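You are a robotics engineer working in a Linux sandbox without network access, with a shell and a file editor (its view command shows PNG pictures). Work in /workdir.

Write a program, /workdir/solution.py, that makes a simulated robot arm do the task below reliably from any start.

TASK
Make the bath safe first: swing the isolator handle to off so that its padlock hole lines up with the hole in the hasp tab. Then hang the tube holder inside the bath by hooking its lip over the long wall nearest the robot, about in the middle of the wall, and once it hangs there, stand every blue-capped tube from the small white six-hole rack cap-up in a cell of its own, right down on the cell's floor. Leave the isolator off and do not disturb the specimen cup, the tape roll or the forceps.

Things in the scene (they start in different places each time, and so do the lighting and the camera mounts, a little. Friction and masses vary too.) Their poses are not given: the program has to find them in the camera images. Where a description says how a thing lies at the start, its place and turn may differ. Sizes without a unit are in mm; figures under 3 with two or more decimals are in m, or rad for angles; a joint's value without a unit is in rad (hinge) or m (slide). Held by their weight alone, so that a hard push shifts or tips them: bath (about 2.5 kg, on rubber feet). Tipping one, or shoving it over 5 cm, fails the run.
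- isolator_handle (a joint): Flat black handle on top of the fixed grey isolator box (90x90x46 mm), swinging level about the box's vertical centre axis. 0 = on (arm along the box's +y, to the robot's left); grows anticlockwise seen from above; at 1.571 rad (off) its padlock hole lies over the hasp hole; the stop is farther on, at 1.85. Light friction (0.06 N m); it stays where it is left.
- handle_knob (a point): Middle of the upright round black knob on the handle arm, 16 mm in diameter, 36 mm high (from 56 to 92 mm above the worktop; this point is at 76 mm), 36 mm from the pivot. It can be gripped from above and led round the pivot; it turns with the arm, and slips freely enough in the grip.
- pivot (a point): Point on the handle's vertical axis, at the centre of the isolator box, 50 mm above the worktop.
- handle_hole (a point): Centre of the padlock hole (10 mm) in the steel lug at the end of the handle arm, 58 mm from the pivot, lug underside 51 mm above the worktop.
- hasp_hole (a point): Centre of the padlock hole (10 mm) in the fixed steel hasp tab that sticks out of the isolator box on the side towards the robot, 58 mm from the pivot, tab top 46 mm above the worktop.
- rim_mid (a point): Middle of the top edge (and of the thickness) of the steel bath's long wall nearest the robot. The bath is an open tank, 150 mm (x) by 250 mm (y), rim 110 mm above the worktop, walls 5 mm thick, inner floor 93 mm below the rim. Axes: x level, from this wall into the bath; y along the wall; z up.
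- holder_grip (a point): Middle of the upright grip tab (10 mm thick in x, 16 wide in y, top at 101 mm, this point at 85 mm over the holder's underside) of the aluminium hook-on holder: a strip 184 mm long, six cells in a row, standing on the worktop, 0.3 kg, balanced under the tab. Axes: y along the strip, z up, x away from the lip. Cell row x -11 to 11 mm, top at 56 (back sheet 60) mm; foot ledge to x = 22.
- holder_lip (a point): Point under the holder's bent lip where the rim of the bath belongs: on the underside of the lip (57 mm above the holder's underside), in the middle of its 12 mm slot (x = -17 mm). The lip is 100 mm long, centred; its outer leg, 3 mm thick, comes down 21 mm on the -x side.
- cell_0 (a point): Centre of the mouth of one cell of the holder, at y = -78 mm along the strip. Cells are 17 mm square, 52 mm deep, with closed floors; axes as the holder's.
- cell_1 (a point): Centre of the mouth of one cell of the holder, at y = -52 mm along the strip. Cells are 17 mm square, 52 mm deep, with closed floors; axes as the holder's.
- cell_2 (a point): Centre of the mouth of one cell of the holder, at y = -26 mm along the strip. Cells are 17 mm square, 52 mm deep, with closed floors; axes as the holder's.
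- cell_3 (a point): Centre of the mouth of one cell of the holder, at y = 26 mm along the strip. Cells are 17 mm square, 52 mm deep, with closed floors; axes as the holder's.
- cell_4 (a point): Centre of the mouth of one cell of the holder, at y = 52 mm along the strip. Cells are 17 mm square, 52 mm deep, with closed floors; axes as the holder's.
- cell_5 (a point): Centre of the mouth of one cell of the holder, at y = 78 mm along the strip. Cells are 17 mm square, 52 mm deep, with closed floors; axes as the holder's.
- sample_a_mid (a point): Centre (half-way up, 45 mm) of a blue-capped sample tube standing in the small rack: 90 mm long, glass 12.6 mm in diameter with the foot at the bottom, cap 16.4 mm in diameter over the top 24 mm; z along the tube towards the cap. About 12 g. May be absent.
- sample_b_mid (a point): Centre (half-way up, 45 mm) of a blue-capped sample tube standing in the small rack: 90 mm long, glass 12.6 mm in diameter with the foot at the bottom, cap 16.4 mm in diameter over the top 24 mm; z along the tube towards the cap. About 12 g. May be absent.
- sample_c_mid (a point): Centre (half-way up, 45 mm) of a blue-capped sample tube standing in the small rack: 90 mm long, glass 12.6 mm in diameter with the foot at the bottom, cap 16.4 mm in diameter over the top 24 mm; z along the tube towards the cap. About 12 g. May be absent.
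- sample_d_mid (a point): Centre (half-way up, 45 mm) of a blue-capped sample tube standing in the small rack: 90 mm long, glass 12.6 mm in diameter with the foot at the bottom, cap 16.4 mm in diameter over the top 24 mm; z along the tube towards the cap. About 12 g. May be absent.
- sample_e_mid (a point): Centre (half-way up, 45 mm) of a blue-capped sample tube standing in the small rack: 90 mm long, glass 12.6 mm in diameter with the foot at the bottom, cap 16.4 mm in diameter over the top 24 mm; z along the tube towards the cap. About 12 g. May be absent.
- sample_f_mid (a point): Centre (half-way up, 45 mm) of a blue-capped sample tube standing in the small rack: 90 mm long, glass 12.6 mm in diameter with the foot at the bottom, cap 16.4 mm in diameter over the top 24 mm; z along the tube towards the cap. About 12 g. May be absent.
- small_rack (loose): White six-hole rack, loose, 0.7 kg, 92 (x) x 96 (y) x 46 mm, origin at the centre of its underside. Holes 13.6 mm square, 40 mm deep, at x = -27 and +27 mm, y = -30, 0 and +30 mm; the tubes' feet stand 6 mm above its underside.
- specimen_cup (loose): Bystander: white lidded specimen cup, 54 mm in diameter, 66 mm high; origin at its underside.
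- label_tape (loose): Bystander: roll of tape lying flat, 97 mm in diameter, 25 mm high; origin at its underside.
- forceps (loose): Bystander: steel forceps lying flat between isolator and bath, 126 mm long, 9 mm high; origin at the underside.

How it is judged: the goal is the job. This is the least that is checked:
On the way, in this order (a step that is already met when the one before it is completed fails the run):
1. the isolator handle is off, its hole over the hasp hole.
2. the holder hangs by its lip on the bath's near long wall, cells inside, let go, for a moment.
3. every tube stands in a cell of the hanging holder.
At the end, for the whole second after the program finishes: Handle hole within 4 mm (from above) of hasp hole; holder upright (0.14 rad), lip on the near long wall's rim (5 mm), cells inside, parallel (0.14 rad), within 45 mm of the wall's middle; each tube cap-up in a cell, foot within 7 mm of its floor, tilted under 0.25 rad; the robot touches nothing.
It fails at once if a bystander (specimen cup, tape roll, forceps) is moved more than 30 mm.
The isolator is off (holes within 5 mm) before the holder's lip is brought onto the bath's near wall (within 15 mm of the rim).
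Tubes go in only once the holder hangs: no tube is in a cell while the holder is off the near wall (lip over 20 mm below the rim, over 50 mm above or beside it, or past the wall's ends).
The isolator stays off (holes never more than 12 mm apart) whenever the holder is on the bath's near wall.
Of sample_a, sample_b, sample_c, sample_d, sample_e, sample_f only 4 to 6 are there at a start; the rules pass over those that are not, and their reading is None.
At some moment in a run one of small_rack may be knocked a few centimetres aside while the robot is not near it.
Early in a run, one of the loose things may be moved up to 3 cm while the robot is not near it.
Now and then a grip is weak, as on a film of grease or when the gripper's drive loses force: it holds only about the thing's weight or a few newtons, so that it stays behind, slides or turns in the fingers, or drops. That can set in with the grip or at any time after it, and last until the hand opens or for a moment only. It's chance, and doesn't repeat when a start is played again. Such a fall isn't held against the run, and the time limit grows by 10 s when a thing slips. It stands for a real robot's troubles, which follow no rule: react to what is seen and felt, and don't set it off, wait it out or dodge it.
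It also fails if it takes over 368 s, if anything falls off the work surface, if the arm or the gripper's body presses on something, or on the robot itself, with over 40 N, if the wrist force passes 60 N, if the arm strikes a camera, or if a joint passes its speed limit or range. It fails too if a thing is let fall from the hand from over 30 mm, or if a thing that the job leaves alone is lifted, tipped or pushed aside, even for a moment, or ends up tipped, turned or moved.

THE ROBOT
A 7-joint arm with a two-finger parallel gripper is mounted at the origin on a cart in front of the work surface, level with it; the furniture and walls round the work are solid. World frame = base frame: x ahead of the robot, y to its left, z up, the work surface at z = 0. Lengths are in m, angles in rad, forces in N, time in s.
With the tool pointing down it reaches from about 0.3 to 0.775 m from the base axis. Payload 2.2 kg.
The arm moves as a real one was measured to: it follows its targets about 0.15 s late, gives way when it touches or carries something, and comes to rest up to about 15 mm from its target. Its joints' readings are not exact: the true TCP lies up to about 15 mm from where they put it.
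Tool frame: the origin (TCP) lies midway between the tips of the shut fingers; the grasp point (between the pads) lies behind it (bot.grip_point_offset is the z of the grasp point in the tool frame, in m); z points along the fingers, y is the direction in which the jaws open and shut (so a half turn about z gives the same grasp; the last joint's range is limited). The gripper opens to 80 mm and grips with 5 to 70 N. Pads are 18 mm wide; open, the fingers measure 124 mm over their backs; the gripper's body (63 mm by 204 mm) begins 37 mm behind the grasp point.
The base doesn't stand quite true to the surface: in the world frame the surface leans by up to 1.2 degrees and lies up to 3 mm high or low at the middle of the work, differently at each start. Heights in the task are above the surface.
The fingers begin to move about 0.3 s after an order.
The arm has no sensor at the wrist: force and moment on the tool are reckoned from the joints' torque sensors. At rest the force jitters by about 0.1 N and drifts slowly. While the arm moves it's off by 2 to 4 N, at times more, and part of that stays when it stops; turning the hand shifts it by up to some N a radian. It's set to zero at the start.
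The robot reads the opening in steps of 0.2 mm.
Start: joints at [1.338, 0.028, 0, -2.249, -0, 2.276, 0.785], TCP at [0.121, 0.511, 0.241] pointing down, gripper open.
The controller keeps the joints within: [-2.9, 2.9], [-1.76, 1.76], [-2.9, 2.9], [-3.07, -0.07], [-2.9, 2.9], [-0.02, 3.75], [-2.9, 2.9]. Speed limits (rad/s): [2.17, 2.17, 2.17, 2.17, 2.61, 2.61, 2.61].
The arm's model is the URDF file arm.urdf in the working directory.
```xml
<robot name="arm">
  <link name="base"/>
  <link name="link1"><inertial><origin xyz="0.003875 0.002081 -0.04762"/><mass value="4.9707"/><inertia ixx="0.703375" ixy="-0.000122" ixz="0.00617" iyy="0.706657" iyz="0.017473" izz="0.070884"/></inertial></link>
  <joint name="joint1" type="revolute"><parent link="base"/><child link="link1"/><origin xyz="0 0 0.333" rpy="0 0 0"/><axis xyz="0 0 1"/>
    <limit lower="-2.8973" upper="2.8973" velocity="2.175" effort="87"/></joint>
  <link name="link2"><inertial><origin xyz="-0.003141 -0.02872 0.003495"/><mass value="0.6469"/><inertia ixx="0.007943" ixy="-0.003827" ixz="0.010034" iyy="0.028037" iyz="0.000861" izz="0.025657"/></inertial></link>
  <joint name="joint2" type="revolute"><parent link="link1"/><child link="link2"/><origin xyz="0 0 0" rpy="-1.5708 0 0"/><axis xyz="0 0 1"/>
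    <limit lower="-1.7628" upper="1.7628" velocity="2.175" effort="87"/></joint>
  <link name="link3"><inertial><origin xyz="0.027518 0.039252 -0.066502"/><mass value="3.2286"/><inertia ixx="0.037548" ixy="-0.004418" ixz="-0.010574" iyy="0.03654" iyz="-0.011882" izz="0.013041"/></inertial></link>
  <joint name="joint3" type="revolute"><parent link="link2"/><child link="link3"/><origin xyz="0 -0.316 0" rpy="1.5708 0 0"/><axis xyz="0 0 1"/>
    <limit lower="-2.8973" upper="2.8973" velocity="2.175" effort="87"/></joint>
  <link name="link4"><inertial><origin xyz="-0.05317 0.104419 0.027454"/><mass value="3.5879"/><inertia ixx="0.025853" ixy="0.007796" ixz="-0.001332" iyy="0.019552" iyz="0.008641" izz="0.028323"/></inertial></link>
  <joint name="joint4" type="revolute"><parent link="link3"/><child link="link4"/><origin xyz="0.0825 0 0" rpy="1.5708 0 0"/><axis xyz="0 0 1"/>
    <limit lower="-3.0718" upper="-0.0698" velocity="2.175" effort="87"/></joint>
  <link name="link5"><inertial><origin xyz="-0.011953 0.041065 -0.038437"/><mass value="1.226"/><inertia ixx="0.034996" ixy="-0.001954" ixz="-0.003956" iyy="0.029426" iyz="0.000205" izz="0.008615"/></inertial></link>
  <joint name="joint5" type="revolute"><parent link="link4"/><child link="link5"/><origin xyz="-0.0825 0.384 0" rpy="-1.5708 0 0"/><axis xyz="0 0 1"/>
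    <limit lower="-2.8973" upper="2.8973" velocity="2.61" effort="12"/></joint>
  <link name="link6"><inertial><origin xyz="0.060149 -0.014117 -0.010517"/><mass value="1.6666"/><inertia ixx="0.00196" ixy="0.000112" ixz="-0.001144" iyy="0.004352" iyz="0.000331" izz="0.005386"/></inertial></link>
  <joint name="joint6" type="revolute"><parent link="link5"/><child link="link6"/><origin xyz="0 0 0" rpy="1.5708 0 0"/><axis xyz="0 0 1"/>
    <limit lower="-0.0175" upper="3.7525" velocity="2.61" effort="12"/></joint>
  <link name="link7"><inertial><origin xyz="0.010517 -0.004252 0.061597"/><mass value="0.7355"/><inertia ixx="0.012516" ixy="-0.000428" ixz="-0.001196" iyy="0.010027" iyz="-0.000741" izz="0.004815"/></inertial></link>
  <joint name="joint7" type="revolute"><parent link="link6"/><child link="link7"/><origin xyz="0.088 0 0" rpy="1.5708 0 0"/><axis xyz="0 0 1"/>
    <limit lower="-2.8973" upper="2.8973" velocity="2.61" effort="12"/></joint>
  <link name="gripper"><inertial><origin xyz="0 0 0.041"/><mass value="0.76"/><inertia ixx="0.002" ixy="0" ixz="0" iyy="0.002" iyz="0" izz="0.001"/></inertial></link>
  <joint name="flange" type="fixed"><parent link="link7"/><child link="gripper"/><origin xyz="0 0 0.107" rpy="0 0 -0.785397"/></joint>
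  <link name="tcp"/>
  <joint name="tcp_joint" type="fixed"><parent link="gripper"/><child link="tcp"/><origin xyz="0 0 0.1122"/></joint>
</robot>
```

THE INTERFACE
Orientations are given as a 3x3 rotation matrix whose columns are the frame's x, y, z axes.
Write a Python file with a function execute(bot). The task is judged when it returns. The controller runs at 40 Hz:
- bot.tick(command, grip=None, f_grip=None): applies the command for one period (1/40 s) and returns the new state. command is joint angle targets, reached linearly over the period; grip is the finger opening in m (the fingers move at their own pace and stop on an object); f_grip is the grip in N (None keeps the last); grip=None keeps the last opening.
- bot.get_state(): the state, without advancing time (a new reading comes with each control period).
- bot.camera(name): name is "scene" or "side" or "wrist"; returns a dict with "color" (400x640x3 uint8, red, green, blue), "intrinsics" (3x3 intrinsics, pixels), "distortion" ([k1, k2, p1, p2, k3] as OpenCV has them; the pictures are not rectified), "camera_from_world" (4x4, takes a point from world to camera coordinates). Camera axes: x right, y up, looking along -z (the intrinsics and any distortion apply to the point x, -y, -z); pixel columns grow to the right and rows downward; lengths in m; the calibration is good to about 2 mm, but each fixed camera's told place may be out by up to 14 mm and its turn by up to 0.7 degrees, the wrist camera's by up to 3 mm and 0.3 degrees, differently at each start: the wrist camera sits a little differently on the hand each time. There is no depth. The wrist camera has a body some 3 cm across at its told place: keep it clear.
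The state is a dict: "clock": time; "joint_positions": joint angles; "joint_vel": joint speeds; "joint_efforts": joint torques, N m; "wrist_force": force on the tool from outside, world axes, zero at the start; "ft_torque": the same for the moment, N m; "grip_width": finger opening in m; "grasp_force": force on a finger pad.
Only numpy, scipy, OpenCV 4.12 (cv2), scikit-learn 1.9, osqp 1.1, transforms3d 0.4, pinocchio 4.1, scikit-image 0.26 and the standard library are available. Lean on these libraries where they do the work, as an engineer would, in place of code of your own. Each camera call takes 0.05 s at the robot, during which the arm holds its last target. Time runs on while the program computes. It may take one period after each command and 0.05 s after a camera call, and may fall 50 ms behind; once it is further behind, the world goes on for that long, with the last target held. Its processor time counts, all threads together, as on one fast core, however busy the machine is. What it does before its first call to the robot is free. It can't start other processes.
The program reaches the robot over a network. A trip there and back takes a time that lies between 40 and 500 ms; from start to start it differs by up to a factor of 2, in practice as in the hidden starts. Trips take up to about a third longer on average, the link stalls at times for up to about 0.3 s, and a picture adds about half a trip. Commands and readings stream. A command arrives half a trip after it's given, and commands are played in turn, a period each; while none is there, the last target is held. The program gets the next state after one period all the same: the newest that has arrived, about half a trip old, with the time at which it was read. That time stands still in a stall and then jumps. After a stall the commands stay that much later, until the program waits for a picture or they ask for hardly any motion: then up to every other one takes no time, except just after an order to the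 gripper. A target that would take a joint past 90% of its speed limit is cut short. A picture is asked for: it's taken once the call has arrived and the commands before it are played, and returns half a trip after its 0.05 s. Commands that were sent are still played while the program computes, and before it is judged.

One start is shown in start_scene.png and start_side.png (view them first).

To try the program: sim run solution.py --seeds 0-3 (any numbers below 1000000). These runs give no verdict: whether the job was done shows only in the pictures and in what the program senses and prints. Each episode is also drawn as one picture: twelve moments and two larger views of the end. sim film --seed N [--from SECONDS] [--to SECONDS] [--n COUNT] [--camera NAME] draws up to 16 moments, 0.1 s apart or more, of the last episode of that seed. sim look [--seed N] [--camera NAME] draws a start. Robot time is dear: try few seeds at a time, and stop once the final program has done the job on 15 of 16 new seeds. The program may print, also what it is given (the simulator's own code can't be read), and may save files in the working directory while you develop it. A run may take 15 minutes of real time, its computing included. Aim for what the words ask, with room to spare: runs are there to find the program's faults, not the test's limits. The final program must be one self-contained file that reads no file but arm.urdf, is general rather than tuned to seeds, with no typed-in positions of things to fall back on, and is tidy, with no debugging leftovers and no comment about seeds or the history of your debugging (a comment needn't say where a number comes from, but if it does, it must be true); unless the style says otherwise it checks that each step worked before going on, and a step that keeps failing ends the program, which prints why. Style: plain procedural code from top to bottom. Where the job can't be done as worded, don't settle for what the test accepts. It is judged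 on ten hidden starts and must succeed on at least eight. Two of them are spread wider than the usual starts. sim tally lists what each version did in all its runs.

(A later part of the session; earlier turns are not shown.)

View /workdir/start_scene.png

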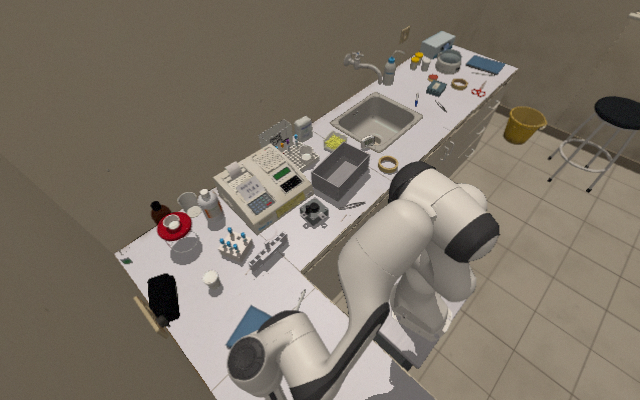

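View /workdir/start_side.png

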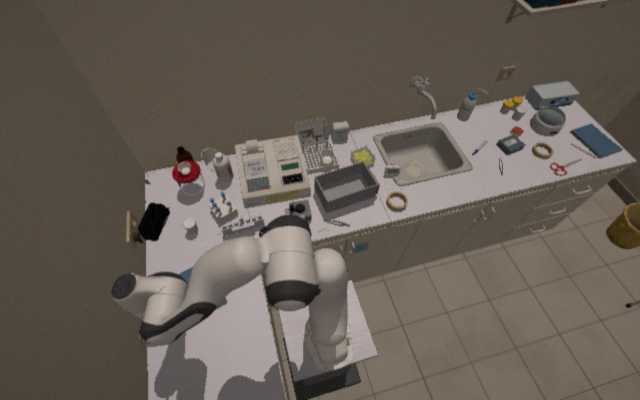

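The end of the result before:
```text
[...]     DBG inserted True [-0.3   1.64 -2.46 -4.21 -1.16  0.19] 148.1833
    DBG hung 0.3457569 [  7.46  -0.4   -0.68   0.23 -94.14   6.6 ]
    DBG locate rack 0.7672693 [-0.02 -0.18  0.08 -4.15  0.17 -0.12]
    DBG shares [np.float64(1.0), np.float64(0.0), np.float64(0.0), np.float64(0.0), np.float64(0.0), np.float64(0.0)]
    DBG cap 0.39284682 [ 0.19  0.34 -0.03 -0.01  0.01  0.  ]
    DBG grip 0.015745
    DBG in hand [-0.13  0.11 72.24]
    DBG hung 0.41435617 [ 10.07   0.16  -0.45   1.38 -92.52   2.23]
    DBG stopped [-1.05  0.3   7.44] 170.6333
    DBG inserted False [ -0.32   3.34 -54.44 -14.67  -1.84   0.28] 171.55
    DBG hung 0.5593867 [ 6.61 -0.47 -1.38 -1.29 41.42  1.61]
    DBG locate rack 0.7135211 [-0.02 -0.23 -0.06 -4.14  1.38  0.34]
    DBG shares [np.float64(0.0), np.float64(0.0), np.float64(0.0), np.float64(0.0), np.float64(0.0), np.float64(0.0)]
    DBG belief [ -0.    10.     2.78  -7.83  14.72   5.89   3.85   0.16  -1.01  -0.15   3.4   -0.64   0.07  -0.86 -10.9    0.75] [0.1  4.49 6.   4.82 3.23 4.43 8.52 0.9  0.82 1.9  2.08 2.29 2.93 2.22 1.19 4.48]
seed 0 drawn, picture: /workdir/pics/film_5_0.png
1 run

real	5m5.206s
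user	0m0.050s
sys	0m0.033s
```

```bash
cd /workdir; python3 dev/show.py data/run_0.pkl "range(9,27)"
```

View /tmp/a.png

View /workdir/pics/film_5_0.png

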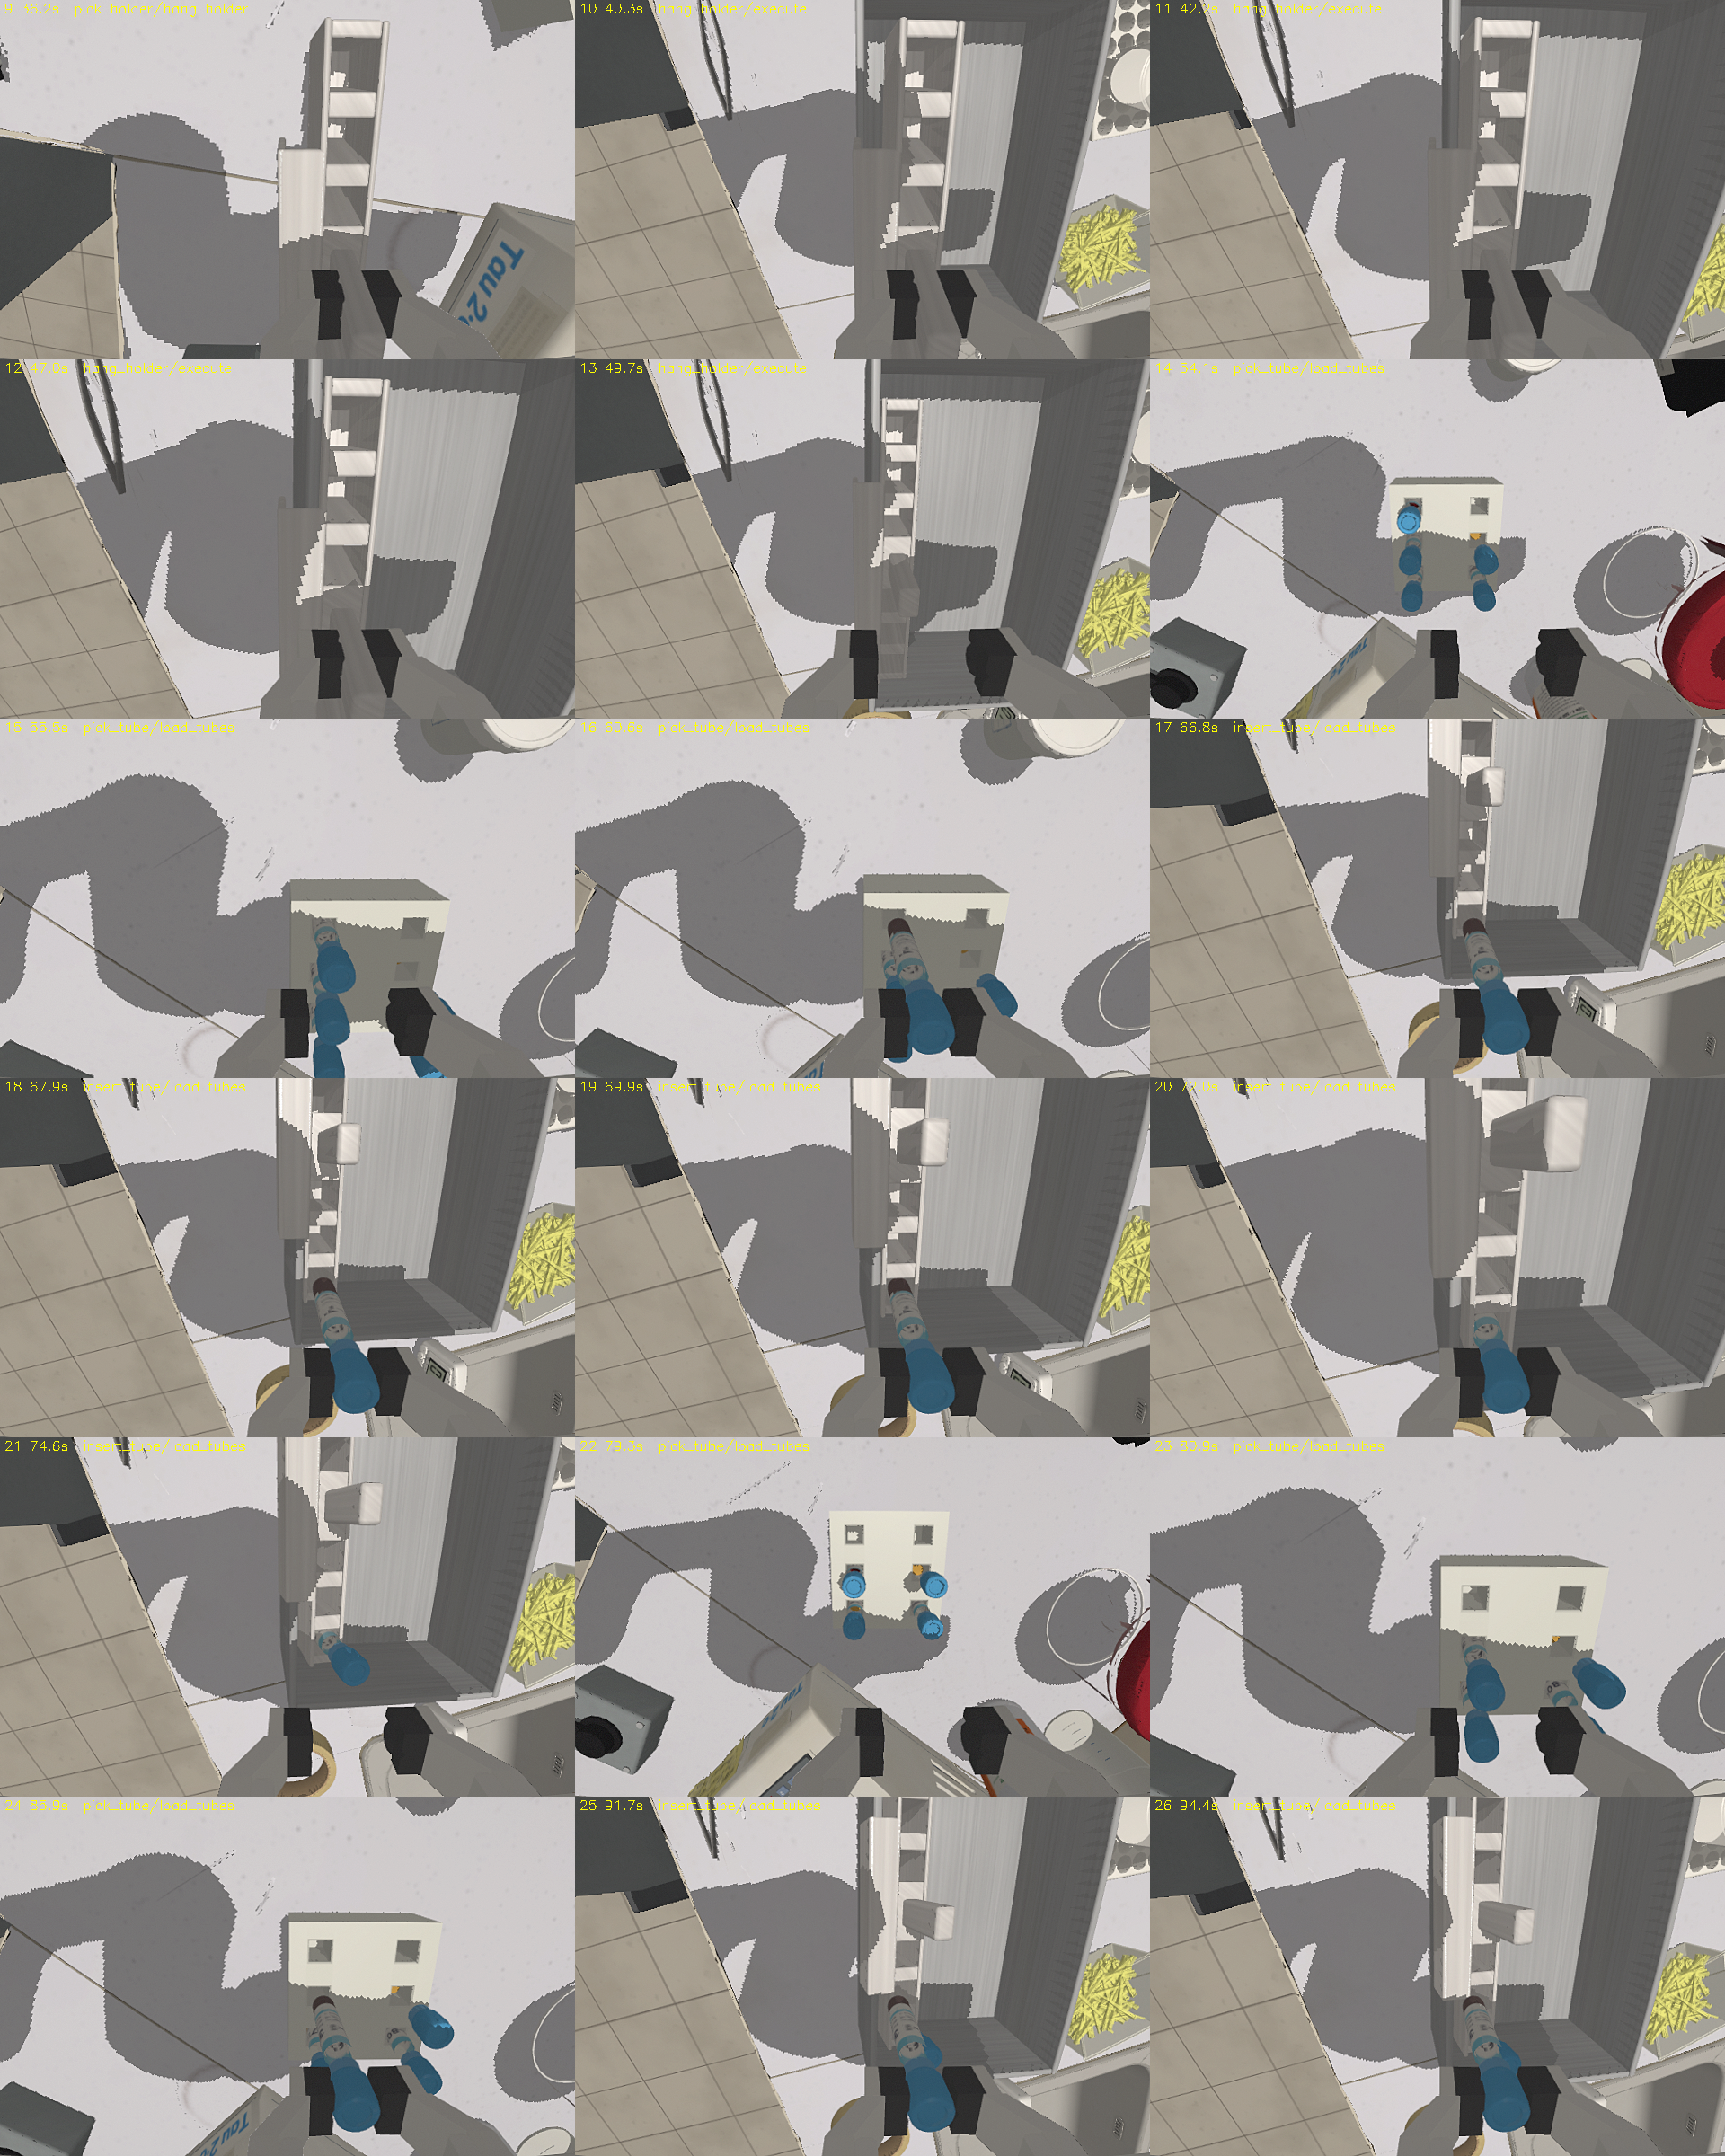

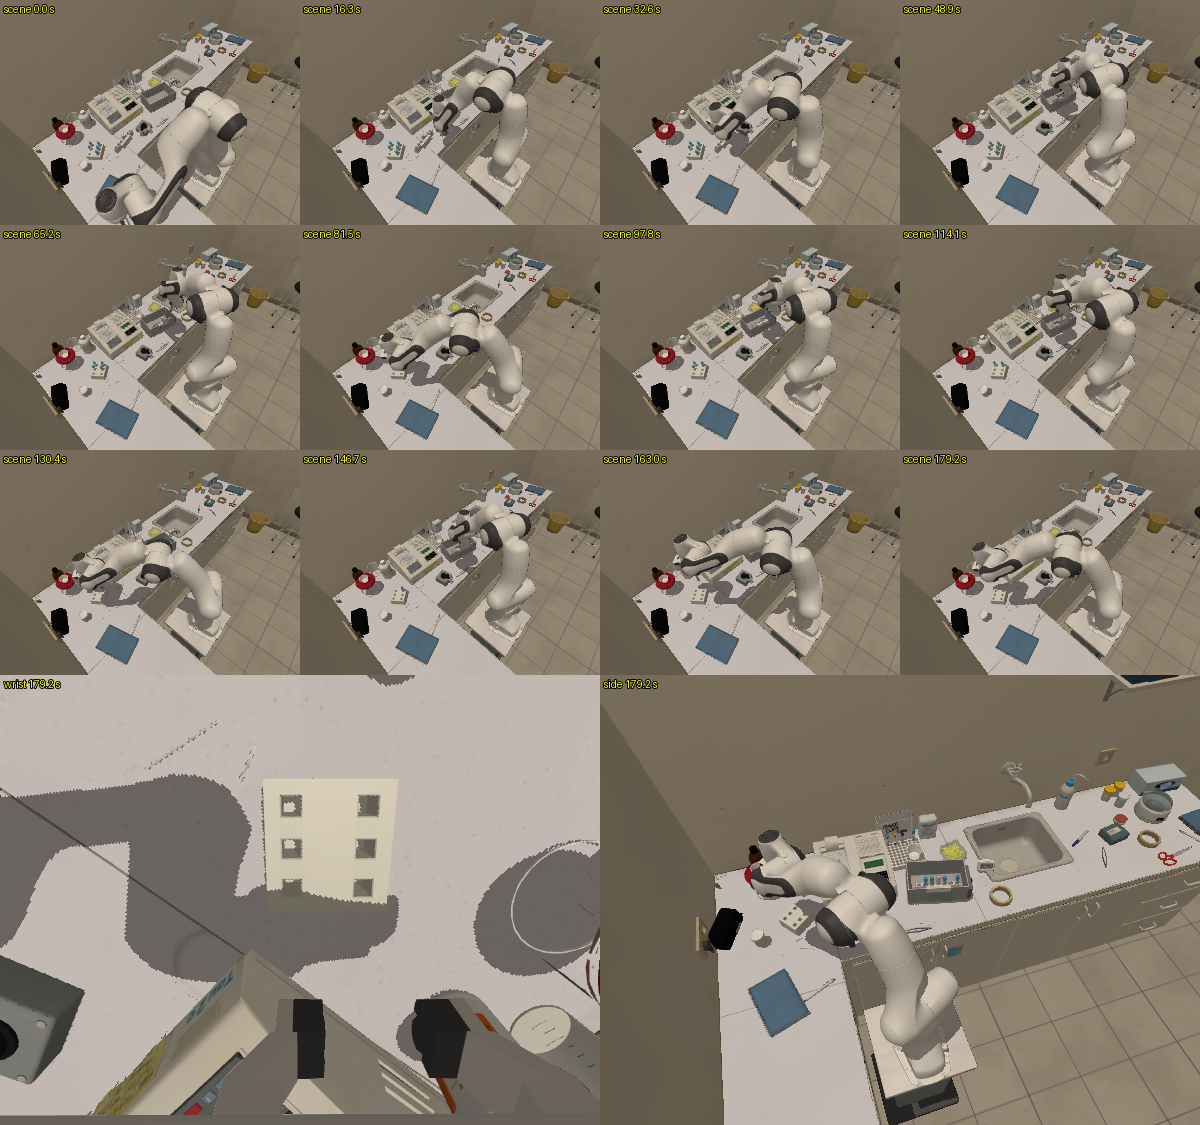

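```bash
cd /workdir; cat > dev/ov.py <<'E'
import sys,pickle; sys.path.insert(0,'/workdir');sys.path.insert(0,'/workdir/dev')
import solution as S, numpy as np, cv2
from solution import *
from vis import sheet
np.set_printoptions(precision=2,suppress=True,linewidth=170)
def load(seed):
    log,pics=pickle.load(open(f'/workdir/data/run_{seed}.pkl','rb'));return log,pics,pickle.load(open(f'/workdir/data/fits_{seed}.pkl','rb'))
def rstate(p):
    class B:
        def camera(s,n):return p
        def tick(s,*a,**k):return dict(p['s'],joint_positions=p['q'],grip_width=p['opening'])
    return SimpleNamespace(bot=B(),target=p['q'],belief=p['belief'],mount=p['mount'],places=dict(p['places']),hung=p['hung'],doubt=np.eye(22)*1e-10,q=p['q'],load=0,state=p['s'],held=None)
def view_of(p): return look(rstate(p))
def overlay(v,items,f=3,pad=20,txt='',crop=None):
    P=[]
    for shape,T,others,blue in items:
        e=visible_edges(v,v.valid if blue else v.clear,shape,T,others)
        if len(e[0]):P.append(edge_offsets(v,v.blue if blue else v.image,T,e,2))
    px,nr,off,st=[np.concatenate(x) for x in zip(*P)]
    lo=np.maximum(px.min(0).astype(int)-pad,0);hi=px.max(0).astype(int)+pad
    if crop is not None: lo,hi=np.array(crop[:2]),np.array(crop[2:])
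    im=v.image[lo[1]:hi[1],lo[0]:hi[0],::-1];im=cv2.resize((255*(im/np.percentile(im,99)).clip(0,1)**.8).astype(np.uint8),None,fx=f,fy=f,interpolation=cv2.INTER_CUBIC)
    for p,o,s in zip(px,off,st):
        cv2.circle(im,tuple(np.rint(((p-lo+.5)*f-.5)*8).astype(int)),10,(0,255,0) if s>.4 and abs(o)<.8 else (0,0,255),-1,cv2.LINE_AA,3)
    cv2.putText(im,txt,(3,14),0,.5,(0,255,255));return im
if __name__=='__main__':
    log,pics,fits=load(sys.argv[1]);ims=[]
    for n in eval(sys.argv[2]):
        fs=[f for f in fits if f['n']==n and f['shape']==sys.argv[3]]
        if not fs:continue
        f=fs[-1];v=view_of(pics[n]);v.camera,v.tool=f['camera'],f['tool']
        ims.append(overlay(v,[(getattr(S,f['shape']),f['pose'],[(getattr(S,s),T) for s,T in f['others']],f['k'].get('blue'))],txt='%d %.2f'%(n,f['score']),f=int(sys.argv[4]) if len(sys.argv)>4 else 3))
    sheet(ims,'/tmp/a.png')
E
python3 dev/ov.py 0 "[13,17,21,25,29,33,41,45,49,53]" HOLDER
```

View /tmp/a.png

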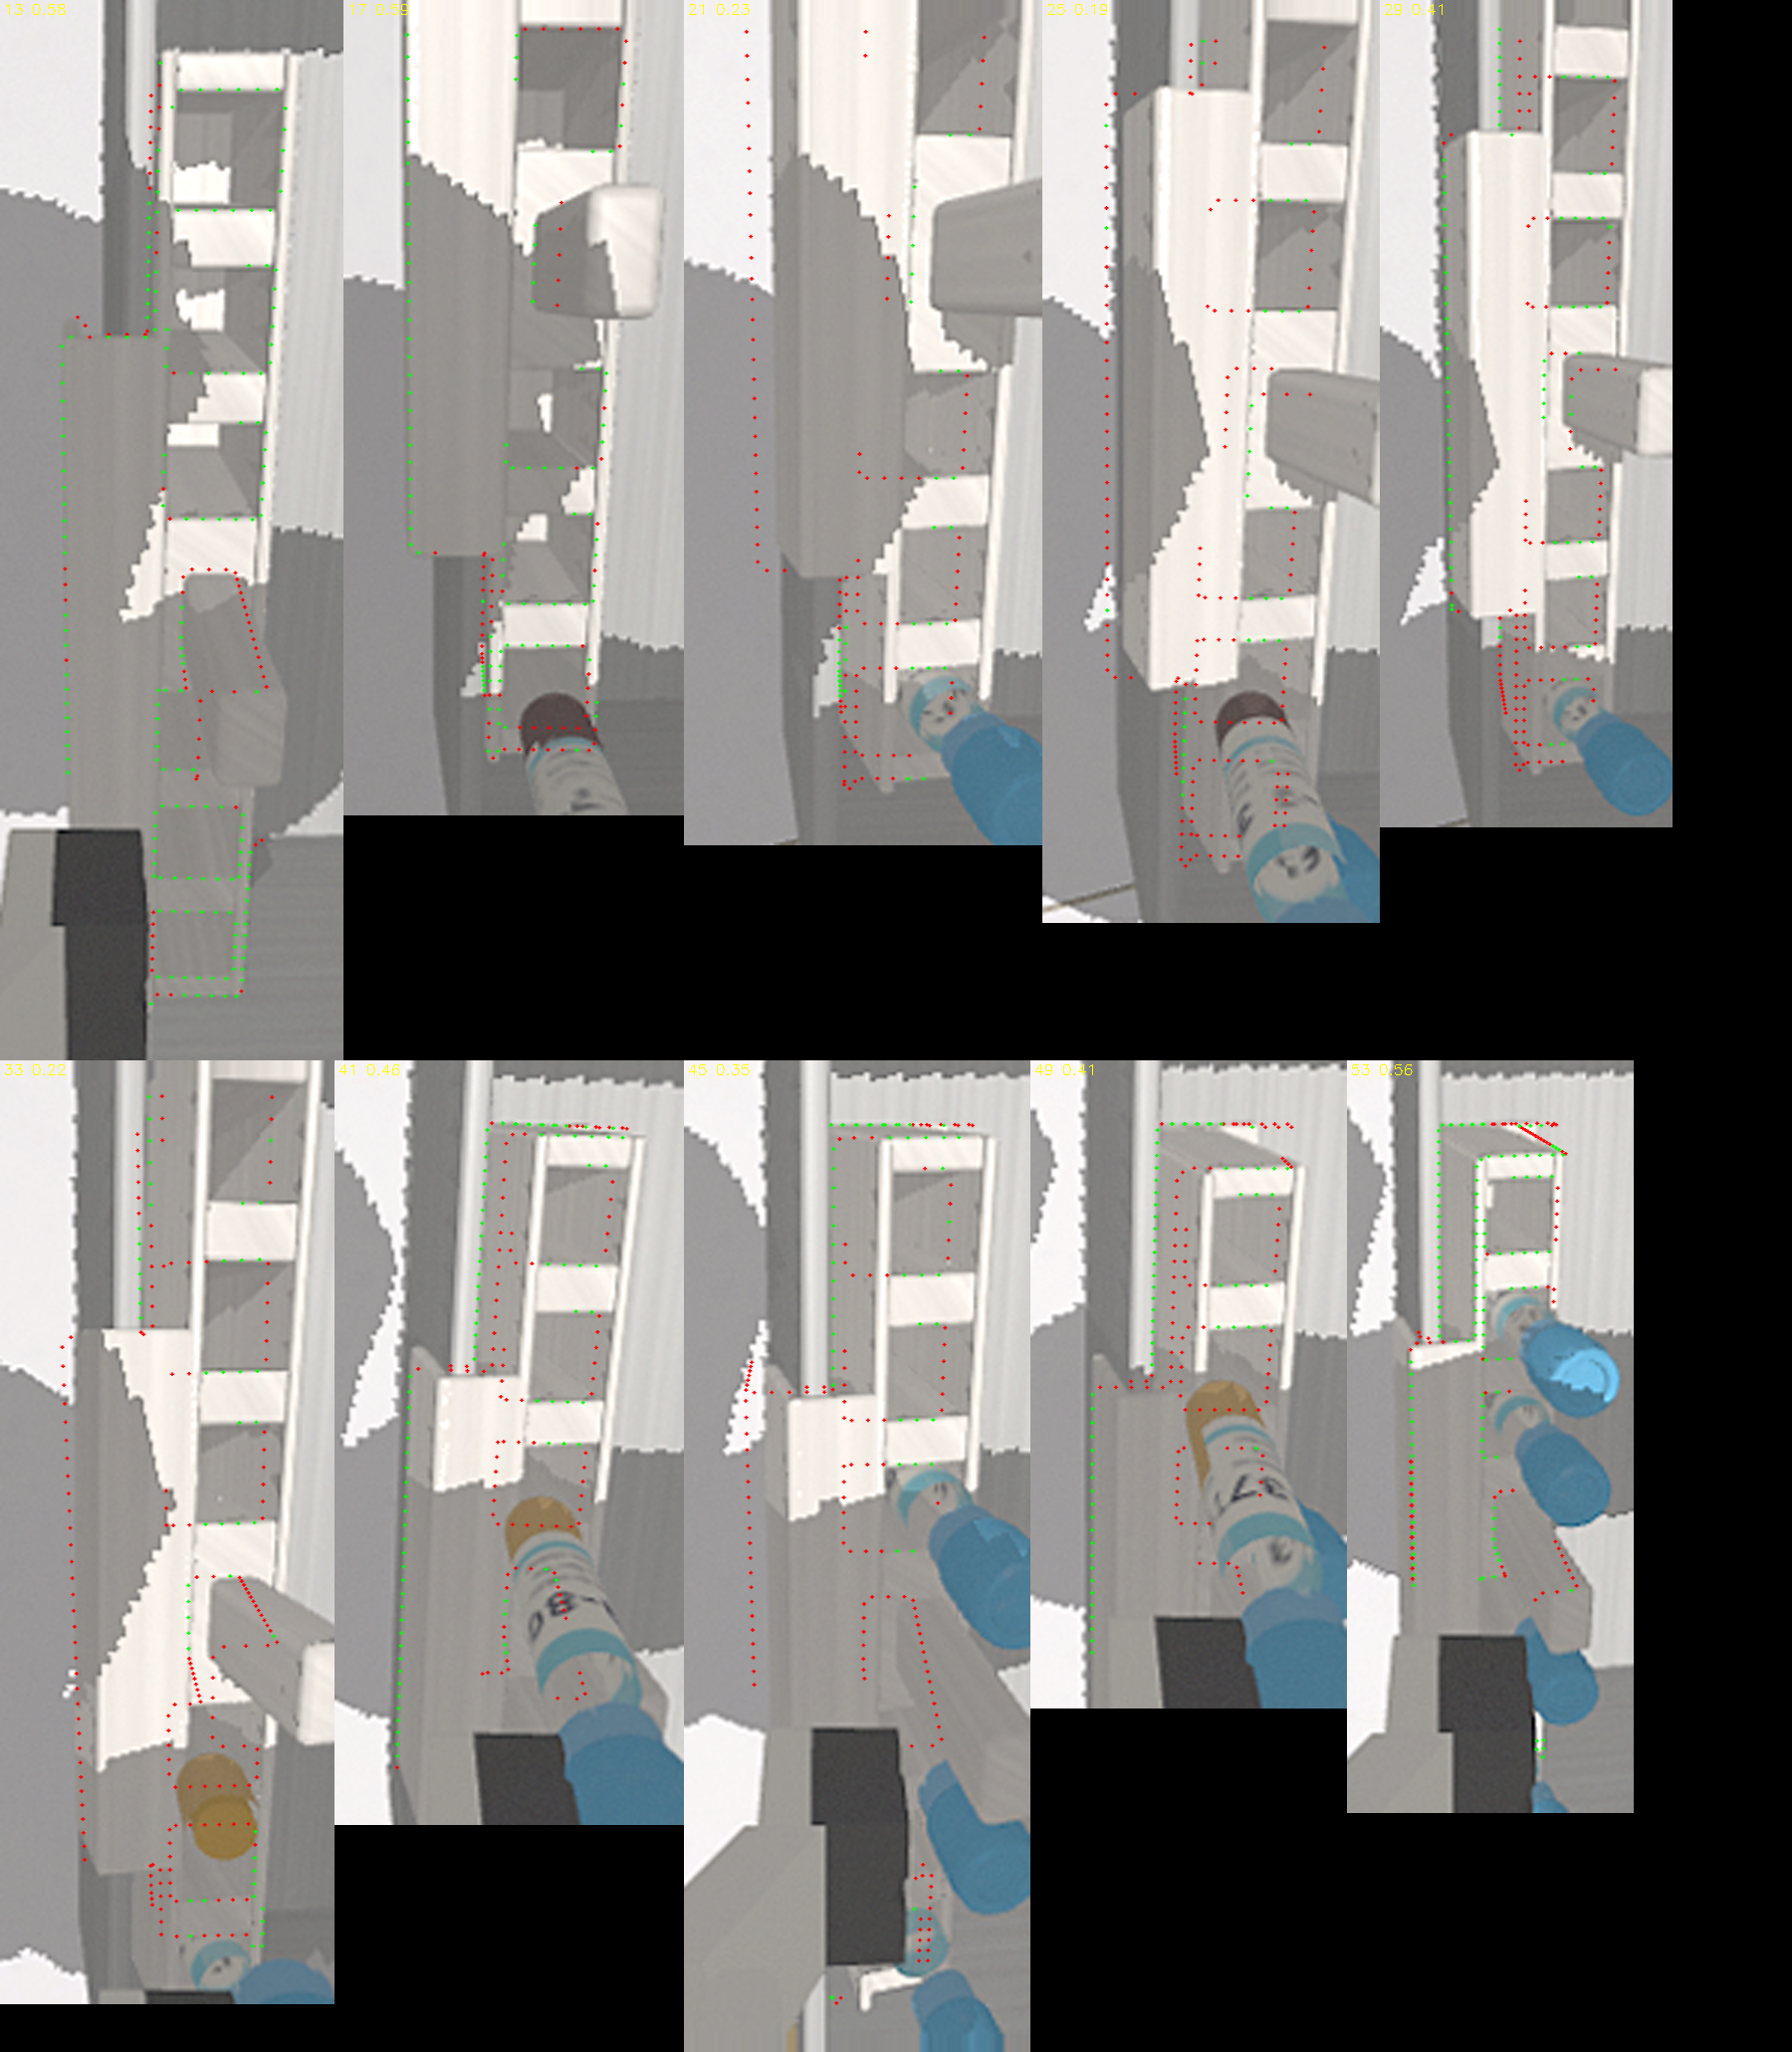

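```bash
cd /workdir; python3 - <<'E'
s=open('solution.py').read()
s=s.replace('''def fit(view, shape, guess, spread, others=(), reach=8, blue=False):
    """Pose near `guess` (within about `spread`) that lays the shape's edges on the picture's.
''','''def fit(view, shape, guess, spread, others=(), reach=8, blue=False, about=(0, 0, 0)):
    """Pose that lays the shape's edges on the picture's, its point `about` within some `spread` of `guess`.
''')
s=s.replace('''    T, prior = guess, np.diag(1 / np.square(spread))
''','''    lever = np.eye(6)
    lever[:3, 3:] = -pin.skew(np.array(about, float))
    T, prior = guess, (lever.T / np.square(spread)) @ lever
''')
open('solution.py','w').write(s)
E
cat > /tmp/t.py <<'E'
import sys; sys.path.insert(0,'dev')
from ov import *
log,pics,fits=load(0);ims=[]
LIP=np.array([-17,0,57])*MM
TUBE=[disc(0,0,7.5,0,90,8)]
for n in [12,13,17,18,19,20,21,25,29,33,41,45,49,53]:
    v=view_of(pics[n]);B=pics[n]['places']['bath'];rim=B@frame(-.0725,0,.11)
    oth=[(BATH,B)]+([(TUBE,v.tool@hand((0,0,.072),0))] if .012<v.opening<.02 else [])
    R=[]
    for s in (-3,-1,1,3.5):
        g=nudged(rim,np.array([s*MM,0,0,0,(s+3.5)/57,0]))@frame(*-LIP)
        f=fit(v,HOLDER,g,np.array([2*MM,3*MM,1*MM,.005,.05,.01]),oth,reach=5,about=LIP);R.append(f)
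    print(n,[(round(float(f.score),2),round(apart(rim,f.pose@frame(*LIP))[0]*1e3,1).item(),round(apart(rim,f.pose@frame(*LIP))[4]*1e3)) for f in R])
    f=max(R,key=lambda f:f.score);print('   ',apart(rim,f.pose@frame(*LIP))*1e3)
    if n not in(18,19,20,49):ims.append(overlay(v,[(HOLDER,f.pose,oth,0),(BATH,B,[(HOLDER,f.pose)],0)],txt=str(n),crop=(300,20,420,380)))
sheet(ims,'/tmp/a.png')
from plot import plot
t=np.array([l[1]['clock'] for l in log]);m=(t>66)&(t<76)|(t>200);b=pics[20]['belief']
P=np.array([tool_pose(b,l[1]['joint_positions'])[:3,3] for l in log]);F=np.array([l[1]['wrist_force'] for l in log])
pl=[]
for a,c in ((42,50),(67,75),(93,99),(117,124),(143,150)):
    m=(t>a)&(t<c);pl+=[('F',[(t[m],F[m,k]) for k in range(3)]+[(t[m],(P[m,2]-P[m,2].min())*100)])]
pl+=[('gf',[(t,[l[1]['grasp_force'] for l in log])])]
plot(pl,'/tmp/b.png')
E
python3 /tmp/t.py
```

View /tmp/a.png

View /tmp/b.png

```text
12 [(0.28, -3.2, -32), (0.52, 1.1, -16), (0.53, 1.2, -7), (0.3, 3.2, 150)]
    [ 1.17 -0.54  0.75  0.57 -6.88  4.14]
13 [(0.25, -3.4, -21), (0.6, 1.0, -7), (0.59, 1.0, 3), (0.57, 1.1, 40)]
    [ 0.97 -0.29  0.89  0.09 -7.07  2.77]
17 [(0.24, -2.5, -1), (0.77, -0.1, 21), (0.78, -0.1, 22), (0.77, -0.0, 23)]
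    [-0.06 -0.83  0.68 -1.11 22.16  0.44]
18 [(0.81, -0.2, 9), (0.82, -0.2, 10), (0.81, -0.2, 10), (0.82, -0.2, 10)]
    [-0.19 -0.84  0.88  0.14  9.57  1.25]
19 [(0.27, -2.4, -7), (0.83, -0.2, 11), (0.83, -0.2, 11), (0.83, -0.1, 11)]
    [-0.15 -1.01  0.67  1.18 10.95  1.4 ]
20 [(0.21, -3.1, 4), (0.24, -1.5, 45), (0.76, 1.9, 35), (0.76, 2.0, 35)]
    [ 1.95 -1.06  0.99  3.22 34.64 11.98]
21 [(0.17, -3.0, 8), (0.15, -0.9, 46), (0.2, 1.8, 70), (0.27, 3.4, 112)]
    [  3.43  -0.85   0.57   0.51 111.95  -2.71]
25 [(0.09, -3.1, 23), (0.15, -0.4, 44), (0.32, 2.3, 77), (0.29, 2.2, 91)]
    [ 2.32 -0.72  0.24 -1.02 77.1   3.4 ]
29 [(0.16, -5.3, 35), (0.17, -0.6, 44), (0.37, 2.6, 74), (0.38, 2.5, 91)]
    [ 2.47 -0.82  0.51  0.1  91.36  3.06]
33 [(0.13, -4.9, 41), (0.16, 0.1, 23), (0.16, -0.0, 63), (0.19, 4.1, 96)]
    [ 4.12 -0.62  0.33  0.29 95.59 -2.88]
41 [(0.2, -3.9, 3), (0.25, 1.0, 15), (0.45, 3.5, 57), (0.48, 3.4, 74)]
    [ 3.44 -0.35  0.45  2.53 74.08  2.26]
45 [(0.21, -4.1, 12), (0.16, -0.8, 46), (0.23, 0.4, 52), (0.29, 4.8, 88)]
    [ 4.84 -0.43  0.54  2.49 88.11 -3.3 ]
49 [(0.19, -3.5, -12), (0.17, -1.4, 10), (0.43, 4.1, 47), (0.43, 4.1, 54)]
    [ 4.07 -0.01  0.28  2.32 53.68 -0.02]
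53 [(0.17, -3.3, 15), (0.15, -1.4, 40), (0.2, 1.8, 83), (0.27, 5.1, 80)]
    [ 5.1  -0.24  0.23 -0.2  80.08 -6.36]
```

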